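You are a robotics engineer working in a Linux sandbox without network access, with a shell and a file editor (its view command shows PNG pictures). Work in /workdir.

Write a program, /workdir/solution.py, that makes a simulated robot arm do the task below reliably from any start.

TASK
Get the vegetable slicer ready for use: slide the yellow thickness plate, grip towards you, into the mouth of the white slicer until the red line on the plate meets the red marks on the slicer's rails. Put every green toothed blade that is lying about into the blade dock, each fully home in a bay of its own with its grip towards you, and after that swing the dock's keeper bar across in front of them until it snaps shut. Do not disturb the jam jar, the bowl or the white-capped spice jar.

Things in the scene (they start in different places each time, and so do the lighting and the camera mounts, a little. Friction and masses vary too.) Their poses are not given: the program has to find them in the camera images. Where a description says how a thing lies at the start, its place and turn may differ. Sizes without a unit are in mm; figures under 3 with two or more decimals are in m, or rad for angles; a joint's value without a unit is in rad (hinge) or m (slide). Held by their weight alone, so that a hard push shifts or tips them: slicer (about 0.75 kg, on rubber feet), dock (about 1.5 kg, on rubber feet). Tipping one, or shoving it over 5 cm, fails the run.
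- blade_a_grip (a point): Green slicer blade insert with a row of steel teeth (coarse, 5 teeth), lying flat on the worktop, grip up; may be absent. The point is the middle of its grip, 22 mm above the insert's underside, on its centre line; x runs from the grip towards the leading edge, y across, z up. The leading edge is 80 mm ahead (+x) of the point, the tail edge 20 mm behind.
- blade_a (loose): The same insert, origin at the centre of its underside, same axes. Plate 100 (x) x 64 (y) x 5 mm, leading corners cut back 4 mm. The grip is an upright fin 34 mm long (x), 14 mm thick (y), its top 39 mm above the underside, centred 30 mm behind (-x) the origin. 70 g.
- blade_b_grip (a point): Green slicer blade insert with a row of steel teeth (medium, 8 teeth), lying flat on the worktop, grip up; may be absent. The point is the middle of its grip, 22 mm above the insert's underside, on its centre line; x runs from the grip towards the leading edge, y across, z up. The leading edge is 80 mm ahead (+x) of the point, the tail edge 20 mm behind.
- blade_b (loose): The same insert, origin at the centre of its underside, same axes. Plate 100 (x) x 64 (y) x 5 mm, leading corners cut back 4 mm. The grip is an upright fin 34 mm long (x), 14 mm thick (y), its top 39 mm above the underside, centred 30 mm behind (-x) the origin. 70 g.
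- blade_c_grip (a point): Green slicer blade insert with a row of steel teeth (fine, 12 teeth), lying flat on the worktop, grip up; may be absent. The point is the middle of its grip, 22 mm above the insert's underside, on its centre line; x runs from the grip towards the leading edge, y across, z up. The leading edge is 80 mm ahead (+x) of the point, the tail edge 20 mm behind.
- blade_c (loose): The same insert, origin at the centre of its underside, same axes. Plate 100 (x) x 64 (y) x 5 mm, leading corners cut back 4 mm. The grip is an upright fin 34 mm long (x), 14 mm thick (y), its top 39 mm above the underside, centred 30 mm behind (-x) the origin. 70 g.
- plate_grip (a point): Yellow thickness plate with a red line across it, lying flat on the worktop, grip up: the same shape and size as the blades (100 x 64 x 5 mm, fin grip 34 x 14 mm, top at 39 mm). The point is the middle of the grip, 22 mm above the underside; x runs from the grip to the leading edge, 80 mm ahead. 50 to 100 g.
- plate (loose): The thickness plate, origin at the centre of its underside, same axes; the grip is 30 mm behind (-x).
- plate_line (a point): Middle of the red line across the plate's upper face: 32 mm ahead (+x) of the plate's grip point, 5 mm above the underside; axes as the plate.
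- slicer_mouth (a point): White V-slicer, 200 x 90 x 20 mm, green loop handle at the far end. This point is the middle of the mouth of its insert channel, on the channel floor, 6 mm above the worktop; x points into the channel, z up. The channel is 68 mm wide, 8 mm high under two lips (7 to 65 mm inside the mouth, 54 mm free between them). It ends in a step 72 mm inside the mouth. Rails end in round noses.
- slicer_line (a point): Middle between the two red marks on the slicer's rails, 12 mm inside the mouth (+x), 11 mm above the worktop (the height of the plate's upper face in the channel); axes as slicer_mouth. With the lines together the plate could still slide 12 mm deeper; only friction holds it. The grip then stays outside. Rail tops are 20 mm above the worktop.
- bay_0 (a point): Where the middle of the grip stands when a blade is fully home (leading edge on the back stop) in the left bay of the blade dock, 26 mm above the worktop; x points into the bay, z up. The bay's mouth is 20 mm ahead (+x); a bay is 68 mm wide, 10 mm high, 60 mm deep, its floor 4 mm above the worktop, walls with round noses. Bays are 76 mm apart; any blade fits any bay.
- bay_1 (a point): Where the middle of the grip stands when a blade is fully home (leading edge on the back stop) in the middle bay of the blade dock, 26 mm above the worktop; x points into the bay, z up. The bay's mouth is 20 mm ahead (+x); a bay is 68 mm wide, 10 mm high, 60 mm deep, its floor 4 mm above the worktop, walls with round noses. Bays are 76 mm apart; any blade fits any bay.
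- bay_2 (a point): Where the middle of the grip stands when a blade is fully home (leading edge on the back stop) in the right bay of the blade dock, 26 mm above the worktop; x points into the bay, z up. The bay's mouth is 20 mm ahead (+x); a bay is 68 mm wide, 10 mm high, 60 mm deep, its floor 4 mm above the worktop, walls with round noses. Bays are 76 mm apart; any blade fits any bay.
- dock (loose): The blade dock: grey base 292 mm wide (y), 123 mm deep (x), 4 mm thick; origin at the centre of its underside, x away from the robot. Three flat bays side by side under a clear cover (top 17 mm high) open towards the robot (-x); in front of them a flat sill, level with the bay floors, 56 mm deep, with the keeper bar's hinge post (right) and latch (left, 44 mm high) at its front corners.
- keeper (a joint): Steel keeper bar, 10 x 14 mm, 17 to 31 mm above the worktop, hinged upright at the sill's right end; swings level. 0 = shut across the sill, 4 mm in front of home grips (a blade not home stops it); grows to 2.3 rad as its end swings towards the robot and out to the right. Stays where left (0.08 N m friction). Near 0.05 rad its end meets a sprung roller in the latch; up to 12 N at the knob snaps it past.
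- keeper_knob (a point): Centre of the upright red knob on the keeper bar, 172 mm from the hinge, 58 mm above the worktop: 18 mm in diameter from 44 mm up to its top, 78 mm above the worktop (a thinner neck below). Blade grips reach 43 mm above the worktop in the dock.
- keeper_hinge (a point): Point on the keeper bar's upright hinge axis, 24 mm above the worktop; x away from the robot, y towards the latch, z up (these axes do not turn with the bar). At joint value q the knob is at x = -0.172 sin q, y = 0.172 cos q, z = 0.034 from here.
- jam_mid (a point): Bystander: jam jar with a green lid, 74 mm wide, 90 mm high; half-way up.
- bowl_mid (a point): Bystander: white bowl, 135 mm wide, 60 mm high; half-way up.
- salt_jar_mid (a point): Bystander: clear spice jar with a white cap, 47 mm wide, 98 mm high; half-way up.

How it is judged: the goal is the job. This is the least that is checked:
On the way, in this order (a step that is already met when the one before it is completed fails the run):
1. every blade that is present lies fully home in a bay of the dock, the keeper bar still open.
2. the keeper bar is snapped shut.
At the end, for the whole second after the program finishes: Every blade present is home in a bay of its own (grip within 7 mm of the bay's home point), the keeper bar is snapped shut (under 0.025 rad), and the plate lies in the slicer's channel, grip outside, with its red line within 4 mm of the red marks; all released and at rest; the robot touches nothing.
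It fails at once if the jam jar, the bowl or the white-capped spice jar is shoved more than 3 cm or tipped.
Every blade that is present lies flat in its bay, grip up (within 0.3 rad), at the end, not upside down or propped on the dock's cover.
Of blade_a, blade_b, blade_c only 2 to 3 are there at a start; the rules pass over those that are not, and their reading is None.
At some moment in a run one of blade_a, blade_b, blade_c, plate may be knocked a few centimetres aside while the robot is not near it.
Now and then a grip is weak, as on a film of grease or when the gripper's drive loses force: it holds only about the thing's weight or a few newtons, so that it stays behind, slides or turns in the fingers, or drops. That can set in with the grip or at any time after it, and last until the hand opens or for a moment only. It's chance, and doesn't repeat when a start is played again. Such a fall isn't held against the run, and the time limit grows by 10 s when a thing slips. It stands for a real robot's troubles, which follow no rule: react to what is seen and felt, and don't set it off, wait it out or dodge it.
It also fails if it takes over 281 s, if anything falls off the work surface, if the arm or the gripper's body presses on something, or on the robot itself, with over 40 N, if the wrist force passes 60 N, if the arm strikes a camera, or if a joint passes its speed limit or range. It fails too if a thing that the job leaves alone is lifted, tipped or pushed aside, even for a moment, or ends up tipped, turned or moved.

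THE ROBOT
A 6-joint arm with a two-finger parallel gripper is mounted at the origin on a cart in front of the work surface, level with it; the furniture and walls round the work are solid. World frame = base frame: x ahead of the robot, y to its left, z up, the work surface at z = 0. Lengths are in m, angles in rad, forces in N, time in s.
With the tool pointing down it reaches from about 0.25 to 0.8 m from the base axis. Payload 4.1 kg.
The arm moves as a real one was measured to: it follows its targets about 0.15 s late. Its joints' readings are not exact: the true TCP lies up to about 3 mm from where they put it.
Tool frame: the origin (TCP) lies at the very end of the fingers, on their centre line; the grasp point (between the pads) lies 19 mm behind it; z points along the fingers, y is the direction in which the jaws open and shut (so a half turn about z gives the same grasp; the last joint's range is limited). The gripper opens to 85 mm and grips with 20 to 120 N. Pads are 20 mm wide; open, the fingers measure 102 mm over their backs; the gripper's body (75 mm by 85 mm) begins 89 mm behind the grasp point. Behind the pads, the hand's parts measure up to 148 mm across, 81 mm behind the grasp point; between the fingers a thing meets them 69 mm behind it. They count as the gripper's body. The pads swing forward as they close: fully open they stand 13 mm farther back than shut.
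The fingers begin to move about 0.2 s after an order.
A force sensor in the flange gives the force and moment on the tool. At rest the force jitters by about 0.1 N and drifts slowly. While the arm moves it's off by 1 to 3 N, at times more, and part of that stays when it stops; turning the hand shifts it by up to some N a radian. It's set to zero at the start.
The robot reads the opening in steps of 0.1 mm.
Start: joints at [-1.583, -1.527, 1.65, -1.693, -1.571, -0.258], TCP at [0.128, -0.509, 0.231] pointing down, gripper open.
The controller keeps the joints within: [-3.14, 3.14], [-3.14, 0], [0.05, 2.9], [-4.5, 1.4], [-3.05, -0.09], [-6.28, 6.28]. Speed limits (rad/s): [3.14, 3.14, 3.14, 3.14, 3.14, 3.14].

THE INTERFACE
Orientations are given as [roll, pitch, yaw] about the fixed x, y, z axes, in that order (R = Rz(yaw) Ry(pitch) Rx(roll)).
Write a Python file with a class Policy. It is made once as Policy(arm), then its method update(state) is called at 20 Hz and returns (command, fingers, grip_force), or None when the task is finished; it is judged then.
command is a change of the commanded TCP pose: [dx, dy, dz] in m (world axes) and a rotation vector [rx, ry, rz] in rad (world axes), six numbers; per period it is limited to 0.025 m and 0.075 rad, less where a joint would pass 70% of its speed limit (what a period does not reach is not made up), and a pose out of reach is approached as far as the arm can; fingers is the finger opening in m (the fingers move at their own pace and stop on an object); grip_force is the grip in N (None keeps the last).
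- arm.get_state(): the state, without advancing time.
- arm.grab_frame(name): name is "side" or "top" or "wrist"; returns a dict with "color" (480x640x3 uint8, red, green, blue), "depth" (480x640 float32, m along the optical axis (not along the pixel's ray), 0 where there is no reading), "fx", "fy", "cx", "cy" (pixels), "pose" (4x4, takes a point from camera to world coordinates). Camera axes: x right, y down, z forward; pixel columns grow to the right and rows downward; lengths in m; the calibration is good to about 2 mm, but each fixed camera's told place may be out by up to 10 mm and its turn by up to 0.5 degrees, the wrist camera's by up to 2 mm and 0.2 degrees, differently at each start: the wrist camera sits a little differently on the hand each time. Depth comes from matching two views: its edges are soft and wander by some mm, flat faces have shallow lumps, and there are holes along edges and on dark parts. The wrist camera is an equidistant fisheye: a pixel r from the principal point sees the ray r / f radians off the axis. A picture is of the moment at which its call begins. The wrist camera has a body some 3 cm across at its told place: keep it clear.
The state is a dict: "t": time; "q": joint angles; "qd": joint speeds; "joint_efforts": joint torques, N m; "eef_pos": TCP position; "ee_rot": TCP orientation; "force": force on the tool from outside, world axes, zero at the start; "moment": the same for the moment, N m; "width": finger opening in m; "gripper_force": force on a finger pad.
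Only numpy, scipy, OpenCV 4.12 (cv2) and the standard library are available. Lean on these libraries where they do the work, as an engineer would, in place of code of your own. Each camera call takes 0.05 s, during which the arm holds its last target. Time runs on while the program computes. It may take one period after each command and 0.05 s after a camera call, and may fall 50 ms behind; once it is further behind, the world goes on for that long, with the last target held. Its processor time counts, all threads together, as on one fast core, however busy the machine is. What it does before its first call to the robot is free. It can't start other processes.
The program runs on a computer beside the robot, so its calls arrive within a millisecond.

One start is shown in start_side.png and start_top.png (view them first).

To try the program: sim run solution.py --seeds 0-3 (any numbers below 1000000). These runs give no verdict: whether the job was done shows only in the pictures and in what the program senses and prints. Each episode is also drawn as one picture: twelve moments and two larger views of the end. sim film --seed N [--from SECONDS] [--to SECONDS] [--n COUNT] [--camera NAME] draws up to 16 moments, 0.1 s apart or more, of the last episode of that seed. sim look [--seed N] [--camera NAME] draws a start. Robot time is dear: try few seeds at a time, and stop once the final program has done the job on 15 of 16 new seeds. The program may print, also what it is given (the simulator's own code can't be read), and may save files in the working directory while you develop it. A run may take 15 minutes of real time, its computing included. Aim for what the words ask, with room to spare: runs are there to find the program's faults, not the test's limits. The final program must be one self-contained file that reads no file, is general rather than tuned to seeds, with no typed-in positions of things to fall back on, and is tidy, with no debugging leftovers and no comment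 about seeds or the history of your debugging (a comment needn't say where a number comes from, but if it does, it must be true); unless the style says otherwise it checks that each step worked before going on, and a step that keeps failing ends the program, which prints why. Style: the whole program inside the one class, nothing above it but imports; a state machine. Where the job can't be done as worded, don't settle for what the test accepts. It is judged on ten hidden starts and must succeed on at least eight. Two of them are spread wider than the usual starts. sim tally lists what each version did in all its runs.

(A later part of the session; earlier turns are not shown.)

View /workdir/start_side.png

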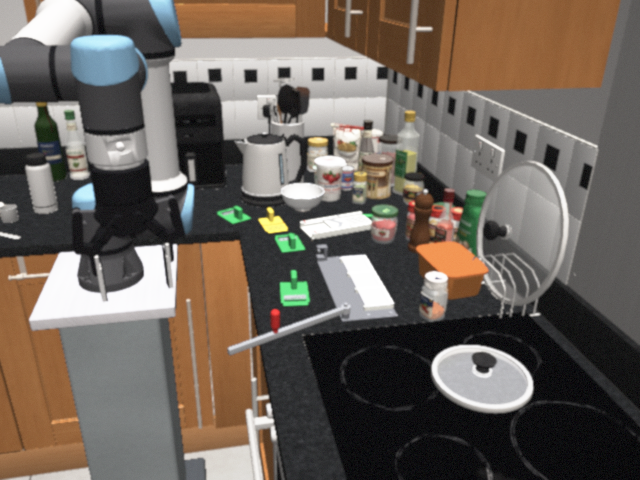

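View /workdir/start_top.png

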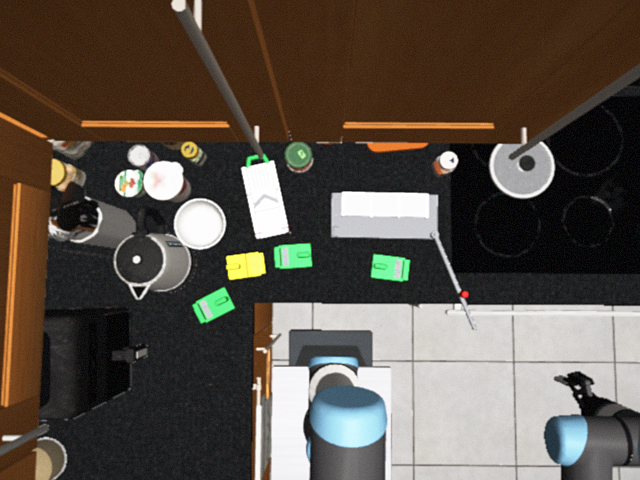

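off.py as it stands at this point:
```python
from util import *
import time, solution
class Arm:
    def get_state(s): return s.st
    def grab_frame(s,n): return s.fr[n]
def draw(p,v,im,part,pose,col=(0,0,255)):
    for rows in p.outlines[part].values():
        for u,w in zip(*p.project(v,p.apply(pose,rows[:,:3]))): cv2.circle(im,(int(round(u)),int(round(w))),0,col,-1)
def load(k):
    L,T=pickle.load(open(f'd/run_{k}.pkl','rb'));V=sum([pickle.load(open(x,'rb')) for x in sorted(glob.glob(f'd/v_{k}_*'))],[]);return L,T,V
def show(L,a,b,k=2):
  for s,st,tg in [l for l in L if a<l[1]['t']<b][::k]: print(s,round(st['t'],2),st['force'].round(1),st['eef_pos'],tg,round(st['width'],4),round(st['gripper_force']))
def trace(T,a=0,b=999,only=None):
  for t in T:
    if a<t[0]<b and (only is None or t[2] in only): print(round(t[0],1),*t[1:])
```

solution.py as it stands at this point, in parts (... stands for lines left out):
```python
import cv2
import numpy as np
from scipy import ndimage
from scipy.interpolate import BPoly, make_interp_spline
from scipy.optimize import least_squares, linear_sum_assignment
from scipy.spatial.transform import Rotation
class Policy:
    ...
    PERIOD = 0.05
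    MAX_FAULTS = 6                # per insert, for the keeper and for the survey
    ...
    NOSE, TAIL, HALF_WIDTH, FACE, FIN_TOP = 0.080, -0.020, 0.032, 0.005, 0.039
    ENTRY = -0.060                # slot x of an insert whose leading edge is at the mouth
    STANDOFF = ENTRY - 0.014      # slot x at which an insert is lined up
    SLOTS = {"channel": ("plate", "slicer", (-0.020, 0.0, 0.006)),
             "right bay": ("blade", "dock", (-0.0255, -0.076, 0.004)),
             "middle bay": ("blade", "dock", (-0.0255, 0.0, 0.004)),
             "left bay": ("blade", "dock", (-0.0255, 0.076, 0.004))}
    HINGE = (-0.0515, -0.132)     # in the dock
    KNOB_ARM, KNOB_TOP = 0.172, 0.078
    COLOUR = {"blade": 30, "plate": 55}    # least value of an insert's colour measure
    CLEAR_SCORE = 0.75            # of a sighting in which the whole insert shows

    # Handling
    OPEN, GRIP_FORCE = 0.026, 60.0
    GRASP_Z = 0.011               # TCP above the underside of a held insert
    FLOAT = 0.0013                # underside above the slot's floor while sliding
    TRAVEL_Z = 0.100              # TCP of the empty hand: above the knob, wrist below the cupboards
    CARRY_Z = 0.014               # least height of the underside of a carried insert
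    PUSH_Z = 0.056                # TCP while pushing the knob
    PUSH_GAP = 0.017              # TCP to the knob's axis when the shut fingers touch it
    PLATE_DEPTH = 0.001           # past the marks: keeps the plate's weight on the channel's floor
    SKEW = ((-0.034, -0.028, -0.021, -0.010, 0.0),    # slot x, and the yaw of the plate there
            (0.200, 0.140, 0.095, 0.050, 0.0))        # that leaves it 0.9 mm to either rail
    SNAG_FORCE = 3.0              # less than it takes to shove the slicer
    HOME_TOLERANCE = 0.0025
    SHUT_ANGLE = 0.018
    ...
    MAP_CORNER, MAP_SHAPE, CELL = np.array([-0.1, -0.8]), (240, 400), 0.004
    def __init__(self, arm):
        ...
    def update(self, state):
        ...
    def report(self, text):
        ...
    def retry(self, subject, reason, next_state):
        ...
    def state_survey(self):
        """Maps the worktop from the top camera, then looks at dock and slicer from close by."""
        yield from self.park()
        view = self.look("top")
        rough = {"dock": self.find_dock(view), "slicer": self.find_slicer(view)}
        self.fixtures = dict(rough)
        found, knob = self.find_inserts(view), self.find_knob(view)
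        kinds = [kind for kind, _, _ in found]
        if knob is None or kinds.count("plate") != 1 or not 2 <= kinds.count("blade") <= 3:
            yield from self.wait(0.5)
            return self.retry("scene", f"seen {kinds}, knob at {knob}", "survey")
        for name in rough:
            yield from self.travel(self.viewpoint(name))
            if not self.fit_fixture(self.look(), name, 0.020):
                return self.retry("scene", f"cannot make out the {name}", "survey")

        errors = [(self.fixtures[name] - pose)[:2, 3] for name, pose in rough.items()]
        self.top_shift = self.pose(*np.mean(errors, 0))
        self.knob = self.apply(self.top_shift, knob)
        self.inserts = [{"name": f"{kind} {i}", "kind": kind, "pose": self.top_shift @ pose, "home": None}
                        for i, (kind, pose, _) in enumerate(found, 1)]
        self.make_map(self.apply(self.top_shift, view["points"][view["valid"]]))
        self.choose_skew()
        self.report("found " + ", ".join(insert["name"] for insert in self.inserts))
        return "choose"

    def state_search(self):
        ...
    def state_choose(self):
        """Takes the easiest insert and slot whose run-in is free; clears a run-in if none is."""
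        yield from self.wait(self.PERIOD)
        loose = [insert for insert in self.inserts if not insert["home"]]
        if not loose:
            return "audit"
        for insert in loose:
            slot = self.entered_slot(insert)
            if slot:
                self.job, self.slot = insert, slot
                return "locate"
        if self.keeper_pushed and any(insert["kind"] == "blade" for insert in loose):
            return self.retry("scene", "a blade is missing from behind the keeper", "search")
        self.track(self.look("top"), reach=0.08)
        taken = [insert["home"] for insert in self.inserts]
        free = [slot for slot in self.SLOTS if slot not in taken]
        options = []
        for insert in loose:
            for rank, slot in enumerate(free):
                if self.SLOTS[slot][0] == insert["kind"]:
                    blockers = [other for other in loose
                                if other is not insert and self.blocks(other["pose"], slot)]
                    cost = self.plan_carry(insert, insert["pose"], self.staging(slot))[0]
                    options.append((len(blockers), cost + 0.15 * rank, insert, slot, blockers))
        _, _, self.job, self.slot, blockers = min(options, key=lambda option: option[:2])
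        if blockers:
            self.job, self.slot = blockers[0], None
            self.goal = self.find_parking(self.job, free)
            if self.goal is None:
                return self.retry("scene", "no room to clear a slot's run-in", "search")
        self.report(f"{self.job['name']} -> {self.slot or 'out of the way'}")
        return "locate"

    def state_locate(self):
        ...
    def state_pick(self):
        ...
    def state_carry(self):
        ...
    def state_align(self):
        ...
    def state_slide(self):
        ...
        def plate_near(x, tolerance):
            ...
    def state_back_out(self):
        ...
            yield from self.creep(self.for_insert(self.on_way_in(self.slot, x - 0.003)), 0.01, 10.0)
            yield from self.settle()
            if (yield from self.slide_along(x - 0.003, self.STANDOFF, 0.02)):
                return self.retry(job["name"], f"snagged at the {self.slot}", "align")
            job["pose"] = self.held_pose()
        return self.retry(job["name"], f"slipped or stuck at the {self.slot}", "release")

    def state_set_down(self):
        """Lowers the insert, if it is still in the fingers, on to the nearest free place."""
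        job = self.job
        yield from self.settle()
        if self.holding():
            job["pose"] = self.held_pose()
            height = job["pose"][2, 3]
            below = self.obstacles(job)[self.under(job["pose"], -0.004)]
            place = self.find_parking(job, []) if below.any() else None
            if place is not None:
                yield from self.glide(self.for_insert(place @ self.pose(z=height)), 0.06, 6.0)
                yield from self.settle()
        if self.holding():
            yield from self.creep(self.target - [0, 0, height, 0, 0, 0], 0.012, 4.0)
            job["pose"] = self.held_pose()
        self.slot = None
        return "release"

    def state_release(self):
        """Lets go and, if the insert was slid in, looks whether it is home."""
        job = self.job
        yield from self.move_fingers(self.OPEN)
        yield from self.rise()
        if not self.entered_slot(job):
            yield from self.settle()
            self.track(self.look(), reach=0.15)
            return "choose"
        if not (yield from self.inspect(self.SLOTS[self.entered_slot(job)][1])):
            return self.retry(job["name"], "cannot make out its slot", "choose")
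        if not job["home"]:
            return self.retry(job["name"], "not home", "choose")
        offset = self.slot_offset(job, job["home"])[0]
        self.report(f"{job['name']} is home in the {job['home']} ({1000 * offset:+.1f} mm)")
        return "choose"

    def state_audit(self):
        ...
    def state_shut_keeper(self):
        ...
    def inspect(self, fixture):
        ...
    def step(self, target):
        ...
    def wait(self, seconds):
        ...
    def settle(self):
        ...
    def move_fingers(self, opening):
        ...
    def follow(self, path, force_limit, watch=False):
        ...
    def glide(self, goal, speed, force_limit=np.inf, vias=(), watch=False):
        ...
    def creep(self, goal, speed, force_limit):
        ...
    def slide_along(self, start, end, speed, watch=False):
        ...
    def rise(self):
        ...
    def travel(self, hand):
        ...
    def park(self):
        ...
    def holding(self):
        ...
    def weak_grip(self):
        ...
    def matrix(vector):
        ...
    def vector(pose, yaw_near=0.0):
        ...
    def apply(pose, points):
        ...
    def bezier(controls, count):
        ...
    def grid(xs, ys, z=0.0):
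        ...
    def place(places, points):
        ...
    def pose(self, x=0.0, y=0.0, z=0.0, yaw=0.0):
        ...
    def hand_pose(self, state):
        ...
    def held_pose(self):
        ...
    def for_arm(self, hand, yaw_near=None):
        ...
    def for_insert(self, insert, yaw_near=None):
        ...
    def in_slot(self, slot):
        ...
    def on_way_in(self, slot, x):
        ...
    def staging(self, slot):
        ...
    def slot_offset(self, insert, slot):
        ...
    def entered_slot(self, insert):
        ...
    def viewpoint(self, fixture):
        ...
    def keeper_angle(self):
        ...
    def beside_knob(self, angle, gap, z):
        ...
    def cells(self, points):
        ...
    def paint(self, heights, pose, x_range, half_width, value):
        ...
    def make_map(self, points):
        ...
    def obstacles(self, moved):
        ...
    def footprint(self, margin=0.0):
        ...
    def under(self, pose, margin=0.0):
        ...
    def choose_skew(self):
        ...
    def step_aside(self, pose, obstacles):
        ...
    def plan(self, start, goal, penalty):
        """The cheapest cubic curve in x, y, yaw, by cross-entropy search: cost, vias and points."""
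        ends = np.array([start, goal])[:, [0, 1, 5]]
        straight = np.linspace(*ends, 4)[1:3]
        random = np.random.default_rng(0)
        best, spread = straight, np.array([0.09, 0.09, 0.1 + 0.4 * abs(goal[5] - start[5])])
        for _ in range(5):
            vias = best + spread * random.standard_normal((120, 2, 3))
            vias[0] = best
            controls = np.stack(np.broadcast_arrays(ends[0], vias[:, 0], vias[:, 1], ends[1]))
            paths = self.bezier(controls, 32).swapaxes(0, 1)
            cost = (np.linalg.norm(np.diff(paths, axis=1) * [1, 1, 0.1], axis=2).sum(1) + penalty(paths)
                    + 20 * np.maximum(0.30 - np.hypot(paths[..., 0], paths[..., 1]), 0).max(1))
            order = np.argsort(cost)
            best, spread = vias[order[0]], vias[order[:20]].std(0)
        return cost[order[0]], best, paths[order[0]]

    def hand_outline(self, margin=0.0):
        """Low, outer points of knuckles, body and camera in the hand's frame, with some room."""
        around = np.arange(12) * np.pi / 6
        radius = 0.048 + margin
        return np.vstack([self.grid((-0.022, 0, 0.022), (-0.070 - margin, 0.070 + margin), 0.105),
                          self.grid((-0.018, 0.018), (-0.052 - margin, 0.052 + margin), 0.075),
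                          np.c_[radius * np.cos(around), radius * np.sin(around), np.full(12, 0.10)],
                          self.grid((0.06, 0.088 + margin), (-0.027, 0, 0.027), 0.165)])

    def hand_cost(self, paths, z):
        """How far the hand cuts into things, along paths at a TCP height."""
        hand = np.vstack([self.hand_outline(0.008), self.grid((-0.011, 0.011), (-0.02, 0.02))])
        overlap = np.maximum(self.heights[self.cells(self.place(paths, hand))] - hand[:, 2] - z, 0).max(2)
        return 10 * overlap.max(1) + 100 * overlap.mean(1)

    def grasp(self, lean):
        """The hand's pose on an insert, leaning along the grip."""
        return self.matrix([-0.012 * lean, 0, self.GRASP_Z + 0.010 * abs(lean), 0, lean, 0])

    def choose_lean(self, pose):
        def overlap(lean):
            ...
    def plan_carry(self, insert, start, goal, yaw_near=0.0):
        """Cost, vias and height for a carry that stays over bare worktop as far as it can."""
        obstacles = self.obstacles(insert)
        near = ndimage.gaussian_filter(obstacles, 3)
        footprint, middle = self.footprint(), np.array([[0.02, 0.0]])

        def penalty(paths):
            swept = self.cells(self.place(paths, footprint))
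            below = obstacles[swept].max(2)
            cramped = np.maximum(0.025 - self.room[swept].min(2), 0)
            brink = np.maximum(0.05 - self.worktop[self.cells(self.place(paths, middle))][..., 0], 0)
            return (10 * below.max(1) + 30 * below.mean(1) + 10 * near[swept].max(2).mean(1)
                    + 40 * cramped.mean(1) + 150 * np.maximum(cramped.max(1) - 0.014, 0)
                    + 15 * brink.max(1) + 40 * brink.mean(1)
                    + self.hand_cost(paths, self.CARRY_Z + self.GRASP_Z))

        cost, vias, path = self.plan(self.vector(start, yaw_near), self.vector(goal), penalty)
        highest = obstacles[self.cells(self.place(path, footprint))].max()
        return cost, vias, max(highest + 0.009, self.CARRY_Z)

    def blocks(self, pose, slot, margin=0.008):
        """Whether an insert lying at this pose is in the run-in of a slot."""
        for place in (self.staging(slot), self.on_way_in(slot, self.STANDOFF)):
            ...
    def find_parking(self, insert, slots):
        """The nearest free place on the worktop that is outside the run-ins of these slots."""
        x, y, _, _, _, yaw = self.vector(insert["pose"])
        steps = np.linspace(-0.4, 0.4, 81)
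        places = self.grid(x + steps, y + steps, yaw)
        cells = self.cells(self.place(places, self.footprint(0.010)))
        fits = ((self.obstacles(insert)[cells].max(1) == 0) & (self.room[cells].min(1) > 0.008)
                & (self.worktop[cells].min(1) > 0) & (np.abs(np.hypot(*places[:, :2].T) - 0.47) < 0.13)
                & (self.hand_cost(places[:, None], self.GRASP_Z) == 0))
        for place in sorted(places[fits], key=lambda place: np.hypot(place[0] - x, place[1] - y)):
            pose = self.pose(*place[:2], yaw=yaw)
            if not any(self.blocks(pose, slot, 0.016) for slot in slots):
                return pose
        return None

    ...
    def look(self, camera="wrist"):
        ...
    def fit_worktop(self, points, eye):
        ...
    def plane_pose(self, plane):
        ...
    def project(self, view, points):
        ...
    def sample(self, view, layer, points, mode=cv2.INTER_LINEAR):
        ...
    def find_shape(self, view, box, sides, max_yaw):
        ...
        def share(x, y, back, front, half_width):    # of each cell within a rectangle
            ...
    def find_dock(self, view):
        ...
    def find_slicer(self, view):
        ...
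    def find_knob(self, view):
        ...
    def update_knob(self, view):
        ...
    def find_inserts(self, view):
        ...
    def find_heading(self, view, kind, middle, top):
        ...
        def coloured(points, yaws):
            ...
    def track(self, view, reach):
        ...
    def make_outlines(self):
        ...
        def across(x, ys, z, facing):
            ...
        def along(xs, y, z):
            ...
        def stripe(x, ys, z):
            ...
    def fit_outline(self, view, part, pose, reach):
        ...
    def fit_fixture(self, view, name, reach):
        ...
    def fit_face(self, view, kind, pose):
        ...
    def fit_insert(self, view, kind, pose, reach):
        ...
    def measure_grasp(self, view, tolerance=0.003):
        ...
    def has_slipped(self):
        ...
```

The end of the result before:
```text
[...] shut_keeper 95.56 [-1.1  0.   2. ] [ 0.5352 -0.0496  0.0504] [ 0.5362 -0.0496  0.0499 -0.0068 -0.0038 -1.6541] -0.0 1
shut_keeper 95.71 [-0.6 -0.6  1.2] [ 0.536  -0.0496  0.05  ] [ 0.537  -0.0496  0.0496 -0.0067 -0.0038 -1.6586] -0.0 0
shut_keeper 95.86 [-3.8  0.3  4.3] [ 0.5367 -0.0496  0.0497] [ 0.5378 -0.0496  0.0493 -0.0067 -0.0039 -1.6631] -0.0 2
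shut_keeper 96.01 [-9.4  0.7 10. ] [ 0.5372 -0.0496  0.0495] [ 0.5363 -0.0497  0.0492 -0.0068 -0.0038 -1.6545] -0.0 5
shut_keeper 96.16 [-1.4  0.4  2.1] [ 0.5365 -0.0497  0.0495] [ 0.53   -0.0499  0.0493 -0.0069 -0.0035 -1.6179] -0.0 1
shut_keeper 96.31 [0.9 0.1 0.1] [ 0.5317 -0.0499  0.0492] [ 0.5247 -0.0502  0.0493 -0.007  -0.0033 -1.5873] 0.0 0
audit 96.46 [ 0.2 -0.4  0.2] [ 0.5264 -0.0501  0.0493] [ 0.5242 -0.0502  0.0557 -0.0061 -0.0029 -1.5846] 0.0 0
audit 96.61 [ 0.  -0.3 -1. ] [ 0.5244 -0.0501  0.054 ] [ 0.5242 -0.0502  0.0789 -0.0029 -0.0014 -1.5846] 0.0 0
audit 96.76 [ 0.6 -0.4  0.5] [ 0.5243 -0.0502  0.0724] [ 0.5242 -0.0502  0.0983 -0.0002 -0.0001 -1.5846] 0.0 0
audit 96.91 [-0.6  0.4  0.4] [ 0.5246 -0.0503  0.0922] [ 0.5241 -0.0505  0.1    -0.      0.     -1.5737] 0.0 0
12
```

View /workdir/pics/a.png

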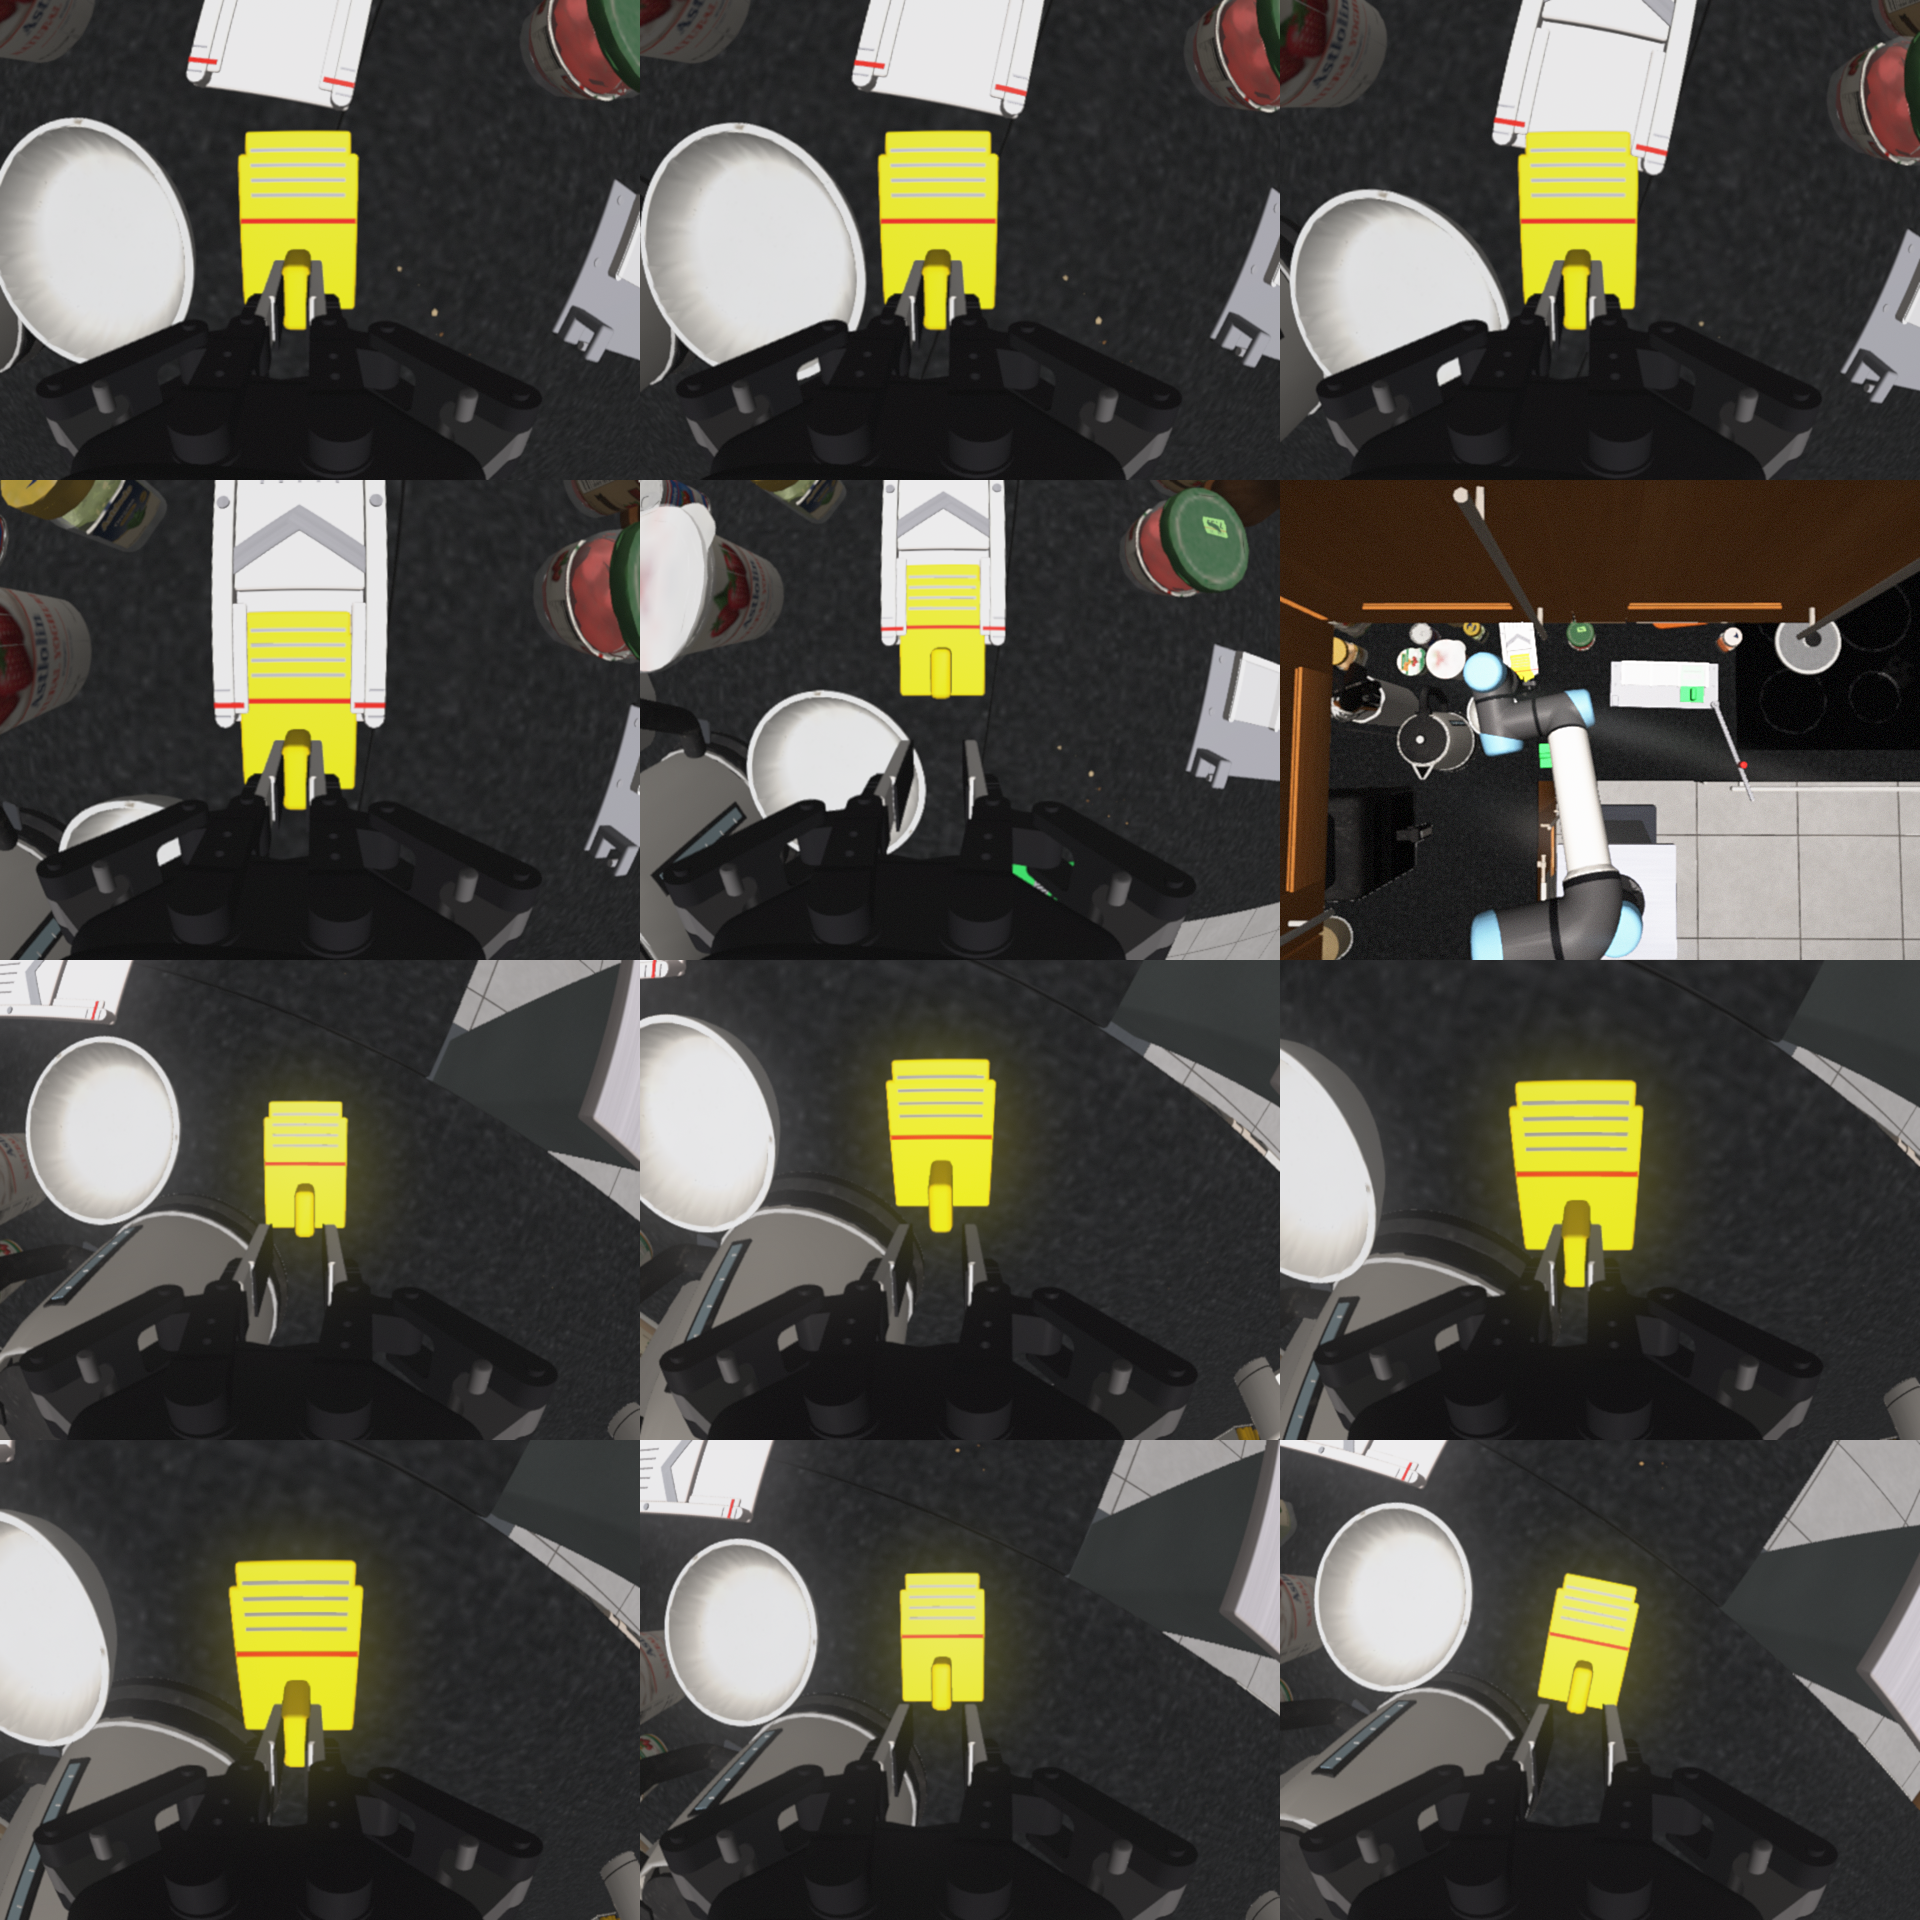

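```bash
cd /workdir; cat > t6.py <<'E'
from off import *
rng=np.random.default_rng(0)
for k in ['13683_3824','13783_3993','14000_3924','13975_3816']:
    L,T,V=load(k);a=Arm();a.st=L[0][1];p=solution.Policy(a)
    def view(i):
        _,c,a.st,f=V[i];a.fr={c:f};return p.look(c)
    for i,n in((1,'dock'),(2,'slicer')):
        v=view(i);true=p.matrix([t for t in T if t[2]==n][0][4])
        for reach in (0.02,0.03):
          r=[]
          for d in (0.015,0.022,0.028):
            ok=bad=0
            for ang in np.arange(12)*np.pi/6:
                F=p.fit_outline(v,n,true@p.pose(d*np.cos(ang),d*np.sin(ang),0,rng.normal(0,0.03)),reach)
                if F is not None:
                    if np.abs(F-true)[:2,3].max()<0.001: ok+=1
                    else: bad+=1
            r.append((ok,bad))
          print(k,n,reach,r)
    if k=='13683_3824':
        v=view(0);rough=dict(dock=p.find_dock(v),slicer=p.find_slicer(v));p.fixtures={n:p.matrix([t for t in T if t[2]==n][0][4]) for n in rough}
        print([(p.fixtures[n]-rough[n])[:2,3] for n in rough])
        f=p.find_inserts(v);p.knob=p.find_knob(v);p.inserts=[dict(name=k,kind=k,pose=T,home=None) for k,T,_ in f];p.make_map(v['points'][v['valid']])
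        for xy in [(0.3695,0.347),(0.3785,0.327)]:
            Q=p.pose(*xy,0,-1.146);pts=p.apply(Q@p.grasp(0),p.hand_outline());print((p.heights[p.cells(pts)]-pts[:,2]).round(2))
        print([(t[0],t[4]) for t in T if t[2]=='slicer'][:1]);show(L,59,66,10)
        i,j=p.cells(np.array([0.42,0.36]));print((p.heights[i-15:i+15,j-12:j+15]*1000).astype(int))
E
python3 t6.py
```

```text
13683_3824 dock 0.02 [(12, 0), (10, 2), (0, 6)]
13683_3824 dock 0.03 [(12, 0), (12, 0), (12, 0)]
13683_3824 slicer 0.02 [(12, 0), (9, 2), (2, 6)]
13683_3824 slicer 0.03 [(12, 0), (12, 0), (12, 0)]
[array([-0.0007, -0.0013]), array([ 0.0055, -0.0036])]
[-0.12  0.07 -0.12 -0.12 -0.12 -0.12 -0.09  0.06 -0.09 -0.09 -0.11 -0.11 -0.11 -0.11 -0.01 -0.09 -0.11 -0.11 -0.11 -0.11 -0.11 -0.11 -0.18 -0.18 -0.18 -0.18
 -0.18 -0.18]
[-0.12 -0.12 -0.12 -0.12 -0.12 -0.12 -0.09 -0.09 -0.09 -0.09 -0.11 -0.11 -0.11 -0.11 -0.11 -0.11 -0.11 -0.11 -0.11 -0.11 -0.11 -0.11 -0.18 -0.18 -0.18 -0.18
 -0.18 -0.18]
[(5.5167, array([0.5875, 0.2304, 0.    , 0.    , 0.    , 0.1838]))]
pick 59.05 [-0.4 -0.2  1.1] [0.3773 0.3311 0.0182] [ 0.3773  0.3311  0.0171  0.0008  0.3507 -1.1414] 0.0259 0
pick 59.55 [-2.3 -3.7 16.1] [0.3773 0.3311 0.0171] [ 0.3773  0.3311  0.0171  0.0008  0.3507 -1.1414] 0.0127 20
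carry 60.1 [-0.4  0.2 -0.1] [0.3773 0.331  0.0184] [ 0.3774  0.3311  0.0254  0.0013  0.3508 -1.1413] 0.0103 61
carry 60.65 [-0.3  0.  -0.2] [0.3775 0.3312 0.0311] [ 0.3775  0.3312  0.0313  0.0016  0.3508 -1.1412] 0.0103 61
set_down 61.25 [-0.2  0.2  0.5] [0.3767 0.3241 0.0313] [ 0.3765  0.3217  0.0314 -0.0002  0.3506 -1.1404] 0.0103 61
set_down 61.75 [-0.2  0.1  0.4] [0.3764 0.3217 0.03  ] [ 0.3765  0.3217  0.0279 -0.0002  0.3506 -1.1404] 0.0103 61
set_down 62.25 [-0.3  0.1  1.1] [0.3764 0.3217 0.0243] [ 0.3765  0.3217  0.0221 -0.0002  0.3506 -1.1404] 0.0103 61
release 62.75 [-0.1  0.1  0.7] [0.3764 0.3217 0.0185] [ 0.3765  0.3217  0.0174 -0.0002  0.3506 -1.1404] 0.0103 61
release 63.25 [-0.2  0.   1.5] [0.3765 0.3217 0.0174] [ 0.3765  0.3217  0.0174 -0.0002  0.3506 -1.1404] 0.0259 0
release 63.75 [ 0.5 -0.3  0.8] [0.3765 0.3215 0.0595] [ 0.3765  0.3217  0.0939 -0.      0.026  -1.1404] 0.0259 0
release 64.25 [-0.1  0.2 -0.1] [0.3764 0.3218 0.0998] [ 0.3765  0.3217  0.1     0.      0.     -1.1404] 0.0259 0
locate 64.91 [-0.5  0.5 -0.1] [0.3763 0.3197 0.102 ] [ 0.3762  0.3184  0.1034  0.002   0.0004 -0.9816] 0.0259 0
pick 65.46 [-0.8  0.1  0.6] [0.3762 0.3184 0.1033] [ 0.3765  0.3185  0.0977  0.0016  0.0007 -1.0017] 0.0259 0
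pick 65.96 [-0.6  0.  -0.1] [0.3784 0.3189 0.0621] [ 0.3788  0.319   0.0585 -0.0009  0.0023 -1.1408] 0.0259 0
[[  0   0   0   0   0   0   0   0   0   0   0   0   0   0   0   0   0   0   0   0   0   0   0  25  39  68  74]
 [  0   0   0   0   0   0   0   0   0   0   0   0   0   0   0   0   0   0   0   0   0   0  25  48  90 129 142]
 [  0   0   0   0   0   0   0   0   0   0   0   0   0   0   0   0   0   0   0   0   0  20  39  90 132 158 165]
 [  0   0   0   0   0   0   0   0   0   0   0   0   0   0   0   0   0   0   0   0  20  37  89 129 158 172 178]
 [  0   0   0   0   0   0   0   0   0   0   0   0   0   0   0   0   0   0   0  19  35  85 129 158 174 177 178]
 [  0   0   0   0   0   0   0   0   0   0   0   0   0   0   0   0   0   0   0  35  67 116 171 177 181 181 181]
 [  0   0   0   0   0   0   0   0   0   0   0   0   0   0   0   0   0   0  31  46 112 155 174 181 181 181 181]
 [  0   0   0   0   0   0   0   0   0   0   0   0   0   0   0   0   0   0  32  97 132 173 181 181 181 181 181]
 [  0   0   0   0   0   0   0   0   0   0   0   0   0   0   0   0   0  15  94 108 165 183 183 183 183 181 200]
 [  0   0   0   0   0   0   0   0   0   0   0   0   0   0   0   0   0  42 102 159 165 183 183 183 183 200 200]
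 [  0   0   0   0   0   0   0   0   0   0   0   0   0   0   0   0   0  46 124 162 182 183 183 183 200 201 202]
 [  0   0   0   0   0   0   0   0   0   0   0   0   0   0   0   0  15  92 134 172 182 183 183 197 203 203 203]
 [  0   0   0   0   0   0   0   0   0   0   0   0   0   0   0   0  18 124 143 176 182 183 183 199 203 203 203]
 [  0   0   0   0   0   0   0   0   0   0   0   0   0   0   0   0  34 133 155 183 183 183 183 200 203 203 204]
 [  0   0   0   0   0   0   0   0   0   0   0   0   0   0   0   0  34 133 158 184 184 184 184 200 203 203 204]
 [  0   0   0   0   0   0   0   0   0   0   0   0   0   0   0   0  80 135 162 184 184 184 184 202 204 204 204]
 [  0   0   0   0   0   0   0   0   0   0   0   0   0   0   0   0  80 135 167 184 184 184 184 202 204 204 204]
 [  0   0   0   0   0   0   0   0   0   0   0   0   0   0   0   0  80 135 169 185 185 185 185 203 204 204 204]
 [  0   0   0   0   0   0   0   0   0   0   0   0   0   0   0   0  47 135 169 185 185 185 185 203 204 204 204]
 [  0   0   0   0   0   0   0   0   0   0   0   0   0   0   0   0  47 135 169 185 185 185 185 203 204 204 204]
 [  0   0   0   0   0   0   0   0   0   0   0   0   0   0   0   0  39 133 169 185 185 185 185 200 203 203 203]
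 [  0   0   0   0   0   0   0   0   0   0   0   0   0   0   0   0  39 113 165 183 183 183 183 200 203 203 203]
 [  0   0   0   0   0   0   0   0   0   0   0   0   0   0   0   0  39 102 147 179 183 183 183 182 202 202 203]
 [  0   0   0   0   0   0   0   0   0   0   0   0   0   0   0  16  37  80 139 173 183 183 183 182 200 202 203]
 [  0   0   0   0   0   0   0   0   0   0   0  16  16  16  16  21  29  68 111 171 182 182 182 182 200 202 203]
 [  0   0   0   0   0   0  38  39  43  43  44  45  45  45  45  45  39  42  82 114 182 182 182 182 198 202 202]
 [  0   0   0   0  20  41  42  42  43  43  44  45  45  48  48  48  48  48  73  85 179 180 180 180 179 202 202]
 [  0   0  36  41  43  43  43  42  43  43  44  45  45  48  48  48  48  48  50  84 167 179 179 179 179 194 202]
 [ 36  39  39  41  43  43  43  42  43  43  44  45  45  48  48  48  48  48  48  53  88 178 179 179 179 179 194]
 [ 38  39  39  41  43  43  43  42  43  43  43  43  44  45  48  48  48  48  48  50  53 152 178 178 178 178 178]]
13783_3993 dock 0.02 [(12, 0), (11, 1), (0, 6)]
13783_3993 dock 0.03 [(12, 0), (12, 0), (12, 0)]
13783_3993 slicer 0.02 [(12, 0), (8, 3), (1, 6)]
13783_3993 slicer 0.03 [(12, 0), (12, 0), (12, 0)]
14000_3924 dock 0.02 [(12, 0), (10, 1), (1, 6)]
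14000_3924 dock 0.03 [(12, 0), (12, 0), (12, 0)]
14000_3924 slicer 0.02 [(12, 0), (10, 1), (1, 6)]
14000_3924 slicer 0.03 [(12, 0), (12, 0), (12, 0)]
13975_3816 dock 0.02 [(12, 0), (9, 2), (3, 6)]
13975_3816 dock 0.03 [(12, 0), (12, 0), (12, 0)]
13975_3816 slicer 0.02 [(12, 0), (10, 2), (2, 6)]
13975_3816 slicer 0.03 [(12, 0), (12, 0), (12, 0)]
```

```bash
cd /workdir; python3 - <<'E'
s=open('solution.py').read()
def rep(a,b):
    global s
    assert s.count(a)>=1,a
    s=s.replace(a,b)
def cut(a,b,new):
    global s
    i=s.index(a);j=s.index(b,i);s=s[:i]+new+s[j:]
rep("self.fit_fixture(self.look(), name, 0.020)","self.fit_fixture(self.look(), name, 0.030)")
rep("self.grid((-0.022, 0, 0.022), (-0.070","self.grid((-0.022 - margin, 0, 0.022 + margin), (-0.070")
rep("self.GRASP_Z + 0.010 * abs(lean)","self.GRASP_Z + 0.015 * abs(lean)")
rep('''        """The cheapest cubic curve in x, y, yaw, by cross-entropy search: cost, vias and points."""''','''        """The cheapest cubic curve in x, y, yaw, by cross-entropy search: cost, vias and points.

        The penalty, given for each point of a curve, counts by its peak and by the way it lasts.
        """''')
cut("            cost = (np.linalg.norm(np.diff(paths","            order =",'''            steps = np.linalg.norm(np.gradient(paths, axis=1) * [1, 1, 0.1], axis=2)
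            costs = penalty(paths) + 20 * np.maximum(0.30 - np.hypot(paths[..., 0], paths[..., 1]), 0)
            cost = costs.max(1) + (steps * (1 + 12 * costs)).sum(1)
''')
cut("        overlap = np.maximum(self.heights[self.cells(self.place(paths, hand))]","    def grasp",'''        return 20 * np.maximum(self.heights[self.cells(self.place(paths, hand))] - hand[:, 2] - z, 0).max(-1)

''')
rep("self.hand_cost(places[:, None], self.GRASP_Z)","self.hand_cost(places, self.GRASP_Z)")
rep("How far the hand cuts into things, along paths at a TCP height.","A penalty for how far the hand cuts into things, at places x, y, yaw and a TCP height.")
rep("def hand_cost(self, paths, z)","def hand_cost(self, places, z)")
rep("return 20 * np.maximum(self.heights[self.cells(self.place(paths, hand))] - hand[:, 2] - z, 0).max(-1)","heights = self.heights[self.cells(self.place(places, hand))]\n        return 20 * np.maximum(heights - hand[:, 2] - z, 0).max(-1)")
cut("            below = obstacles[swept].max(2)","\n        cost, vias, path = ",'''            cramped = np.maximum(0.025 - self.room[swept].min(2), 0)
            brink = np.maximum(0.05 - self.worktop[self.cells(self.place(paths, middle))][..., 0], 0)
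            return (10 * obstacles[swept].max(2) + 5 * near[swept].max(2)
                    + 5 * cramped + 150 * np.maximum(cramped - 0.014, 0) + 15 * brink
                    + self.hand_cost(paths, self.CARRY_Z + self.GRASP_Z))
''')
cut("    def state_set_down","    def state_release",'''    def state_set_down(self):
        """Lowers the insert, if it is still in the fingers, on to the nearest free place."""
        job = self.job
        yield from self.settle()
        if self.holding():
            job["pose"] = self.held_pose()
            height = job["pose"][2, 3]
            below = self.obstacles(job)[self.under(job["pose"], -0.004)]
            place = self.find_parking(job, []) if below.any() else None
            if place is not None:
                yield from self.glide(self.for_insert(place @ self.pose(z=height)), 0.06, 6.0)
                yield from self.settle()
            if self.holding():
                yield from self.creep(self.target - [0, 0, height, 0, 0, 0], 0.012, 4.0)
                job["pose"] = self.held_pose()
        return "release"

''')
rep('''        self.track(self.look("top"), reach=0.08)
''','''        self.job = None
        self.track(self.look("top"), reach=0.08)
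''')
rep("    CLEAR_SCORE = 0.75            # of","    CLEAR_SCORE = 0.8             # of")
open('solution.py','w').write(s)
E
python3 t4.py | cut -d']' -f2-; rm d/v_* d/salv.pkl; cat solution.py devtail.py > dev.py; sim run dev.py --seeds 100-105
```

```text
 0 0.8 b>left h14 r134 e100 | p>chan h14 r46 e84 | b>righ h14 r67 e84 | b>midd h14 r54 e48 audit
 0 0.4 p>chan h14 r56 e88 | b>righ h14 r88 e100 | b>midd h14 r26 e51 audit
 0 0.6 b>righ h14 r102 e76 | b>midd h53 r80 e97 | p>chan h14 r24 e96 | b>left h14 r43 e49 audit
 0 0.7 b>righ h14 r93 e88 | b>midd h14 r34 e48 | b>left h14 r23 e68 | p>chan h14 r36 e140 audit
 0 0.7 b>left h14 r109 e88 | p>chan h14 r13 e76 | b>righ h14 r30 e80 | b>midd h14 r34 e51 audit
 0 0.7 b>righ h14 r68 e64 | p>chan h14 r57 e108 | b>midd h14 r80 e76 | b>left h14 r29 e52 audit
 0 0.6 b>righ h14 r112 e120 | b>midd h14 r43 e52 | b>left h14 r14 e76 | p>chan h14 r66 e180 audit
 0 0.7 p>chan h14 r69 e76 | b>righ h14 r113 e124 | b>midd h14 r135 e124 | b>left h14 r36 e52 audit
 0 0.6 p>chan h14 r38 e148 | b>righ h14 r95 e84 | b>midd h14 r143 e76 | b>left h14 r45 e51 audit
 0 0.4 b>righ h14 r38 e92 | b>midd h17 r98 e48 | p>chan h14 r95 e112 audit
 0 0.7 p>chan h14 r32 e132 | b>righ h14 r89 e86 | b>midd h14 r141 e108 | b>left h14 r48 e52 audit
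 0 0.7 b>PARK h14 r100 e120 | p>chan h53 r48 e104 | b>righ h14 r106 e104 | b>midd h14 r43 e56 audit
 0 0.6 b>righ h14 r110 e82 | b>midd h14 r141 e100 | b>left h14 r66 e76 | p>chan h14 r29 e89 audit
 1 0.6 p>chan h14 r11 e93 | b>righ h14 r71 e124 | b>midd h14 r146 e124 | b>left h14 r31 e49 audit
 0 0.6 b>righ h14 r52 e86 | b>midd h14 r164 e117 | b>left h14 r62 e97 | p>chan h14 r64 e68 audit
 0 0.5 b>righ h14 r73 e128 | b>midd h14 r136 e140 | p>chan h14 r24 e70 LEAN0.35 [-0.02  0.  ] audit
 0 0.5 b>left h14 r106 e104 | p>chan h14 r37 e92 | b>righ h14 r59 e52 audit
 0 0.7 p>chan h14 r45 e124 | b>righ h14 r71 e68 | b>midd h14 r161 e112 | b>left h14 r26 e49 audit
 0 0.4 p>chan h14 r48 e68 | b>righ h14 r87 e68 | b>midd h14 r132 e60 audit
 0 0.7 b>left h14 r161 e112 | p>PARK h14 r71 e52 | b>righ h17 r103 e80 | p>chan h14 r44 e52 | b>midd h14 r56 e67 audit
 0 0.4 b>left h14 r56 e72 | p>chan h14 r81 e64 | b>righ h14 r34 e52 audit
 0 0.6 b>righ h14 r86 e92 | b>midd h14 r140 e156 | b>left h14 r50 e120 | p>chan h14 r57 e74 audit
 0 0.7 b>left h14 r128 e60 | b>PARK h14 r57 e64 | p>chan h14 r56 e52 | b>righ h14 r94 e60 | b>midd h14 r29 e51 audit
 1 0.4 p>chan h14 r16 e136 | b>righ h14 r60 e107 | b>midd h14 r25 e68 audit
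 1 0.5 b>righ h14 r113 e121 | p>chan h14 r11 e72 | b>midd h14 r52 e52 audit
 0 0.5 p>chan h14 r20 e128 | b>righ h14 r111 e112 | b>midd h14 r43 e51 audit
 0 0.5 b>left h14 r66 e80 | p>chan h14 r46 e64 | b>righ h14 r37 e49 audit
 0 0.7 p>chan h14 r20 e130 | b>righ h14 r102 e100 | b>midd h14 r150 e104 | b>left h14 r38 e52 audit
seed 100: ran (95.78 s, 1.83 s of it while the program computed)
  peaks (forces smoothed over 0.04 s; joint_speed as a share of its limit): {'wrist_N': 13.17, 'joint_speed': 0.52}
  printed:
       5.2 s  survey: found blade 1, blade 2, plate 3
       5.3 s  choose: blade 1 -> right bay
      24.4 s  release: blade 1 is home in the right bay (-0.1 mm)
      24.5 s  choose: blade 2 -> middle bay
      44.9 s  release: blade 2 is home in the middle bay (+0.0 mm)
      45.0 s  choose: plate 3 -> channel
      47.6 s  pick: plate 3 is cramped, moving it clear
      56.6 s  choose: plate 3 -> channel
      74.3 s  release: plate 3 is home in the channel (+1.2 mm)
      76.1 s  audit: blades home, keeper at 1.954 rad
      92.5 s  audit: blades home, keeper at -0.005 rad
      94.3 s  audit: plate on its marks, blades home, keeper shut
    saved 13866_3710
seed 101: ran (88.35 s, 2.2 s of it while the program computed)
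  peaks (forces smoothed over 0.04 s; joint_speed as a share of its limit): {'wrist_N': 8.42, 'joint_speed': 0.57}
  printed:
       5.3 s  survey: found blade 1, blade 2, plate 3
       5.4 s  choose: blade 1 -> right bay
      24.1 s  release: blade 1 is home in the right bay (+0.1 mm)
      24.2 s  choose: blade 2 -> middle bay
      43.4 s  release: blade 2 is home in the middle bay (+0.2 mm)
      47.4 s  pick: blade 1: it sits badly in the fingers
      49.5 s  release: blade 1: not home
      49.6 s  choose: plate 3 -> channel
      68.6 s  release: plate 3 is home in the channel (+1.2 mm)
      68.7 s  choose: blade 1 -> right bay
      74.2 s  pick: blade 1: it sits badly in the fingers
      76.3 s  release: blade 1: not home
      76.4 s  choose: blade 1 -> right bay
      80.5 s  pick: blade 1: it sits badly in the fingers
      82.6 s  release: blade 1: not home
      82.7 s  choose: blade 1 -> right bay
      86.9 s  pick: giving up, blade 1: it sits badly in the fingers
    saved 14049_3879
seed 102: ran (98.17 s, 1.67 s of it while the program computed)
  peaks (forces smoothed over 0.04 s; joint_speed as a share of its limit): {'wrist_N': 7.78, 'joint_speed': 0.57}
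  printed:
       5.6 s  survey: found blade 1, blade 2, plate 3
       5.7 s  choose: blade 1 -> right bay
      25.4 s  release: blade 1 is home in the right bay (-0.6 mm)
      25.5 s  choose: blade 2 -> middle bay
      45.6 s  release: blade 2 is home in the middle bay (-0.5 mm)
      45.7 s  choose: plate 3 -> channel
      62.1 s  back_out: plate 3: snagged at the channel
      67.8 s  back_out: plate 3: snagged at the channel
      73.6 s  back_out: plate 3: snagged at the channel
      79.4 s  back_out: plate 3: snagged at the channel
      85.3 s  back_out: plate 3: snagged at the channel
      91.1 s  back_out: plate 3: snagged at the channel
      96.9 s  back_out: giving up, plate 3: snagged at the channel
    saved 13953_4178
seed 103: ran (100.48 s, 1.73 s of it while the program computed)
  peaks (forces smoothed over 0.04 s; joint_speed as a share of its limit): {'wrist_N': 8.46, 'joint_speed': 0.57}
  printed:
       5.3 s  survey: found blade 1, blade 2, plate 3
       5.5 s  choose: blade 2 -> right bay
      24.3 s  release: blade 2 is home in the right bay (-0.0 mm)
      24.4 s  choose: blade 1 -> middle bay
      45.4 s  release: blade 1 is home in the middle bay (-0.0 mm)
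      45.5 s  choose: plate 3 -> channel
      62.7 s  back_out: plate 3: snagged at the channel
      68.7 s  back_out: plate 3: snagged at the channel
      74.8 s  back_out: plate 3: snagged at the channel
      80.9 s  back_out: plate 3: snagged at the channel
      86.9 s  back_out: plate 3: snagged at the channel
      93.0 s  back_out: plate 3: snagged at the channel
      99.1 s  back_out: giving up, plate 3: snagged at the channel
    saved 13941_3945
seed 104: ran (91.83 s, 2.03 s of it while the program computed)
  peaks (forces smoothed over 0.04 s; joint_speed as a share of its limit): {'wrist_N': 12.96, 'joint_speed': 0.54}
  printed:
       5.4 s  survey: found blade 1, blade 2, plate 3
       5.5 s  choose: plate 3 -> channel
      23.4 s  back_out: plate 3: snagged at the channel
      32.4 s  release: plate 3 is home in the channel (+1.3 mm)
      32.5 s  choose: blade 2 -> right bay
      51.6 s  release: blade 2 is home in the right bay (-0.0 mm)
      51.8 s  choose: blade 1 -> middle bay
      71.6 s  release: blade 1 is home in the middle bay (-0.2 mm)
      72.3 s  audit: blades home, keeper at 1.933 rad
      88.7 s  audit: blades home, keeper at -0.004 rad
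      90.4 s  audit: plate on its marks, blades home, keeper shut
    saved 13641_3719
seed 105: ran (83.24 s, 1.94 s of it while the program computed)
  peaks (forces smoothed over 0.04 s; joint_speed as a share of its limit): {'wrist_N': 14.01, 'joint_speed': 0.53}
  printed:
       5.4 s  survey: found blade 1, blade 2, plate 3
       5.5 s  choose: plate 3 -> channel
      25.8 s  release: plate 3 is home in the channel (+1.1 mm)
      25.9 s  choose: blade 1 -> right bay
      45.1 s  release: blade 1 is home in the right bay (-0.2 mm)
      45.2 s  choose: blade 2 -> middle bay
      63.4 s  release: blade 2 is home in the middle bay (-0.9 mm)
      64.2 s  audit: blades home, keeper at 1.934 rad
      80.2 s  audit: blades home, keeper at -0.003 rad
      81.8 s  audit: plate on its marks, blades home, keeper shut
    saved 13910_3984
seed 100 drawn, picture: /workdir/pics/film_40_100.png
seed 101 drawn, picture: /workdir/pics/film_40_101.png
seed 102 drawn, picture: /workdir/pics/film_40_102.png
seed 103 drawn, picture: /workdir/pics/film_40_103.png
seed 104 drawn, picture: /workdir/pics/film_40_104.png
seed 105 drawn, picture: /workdir/pics/film_40_105.png
6 run
```

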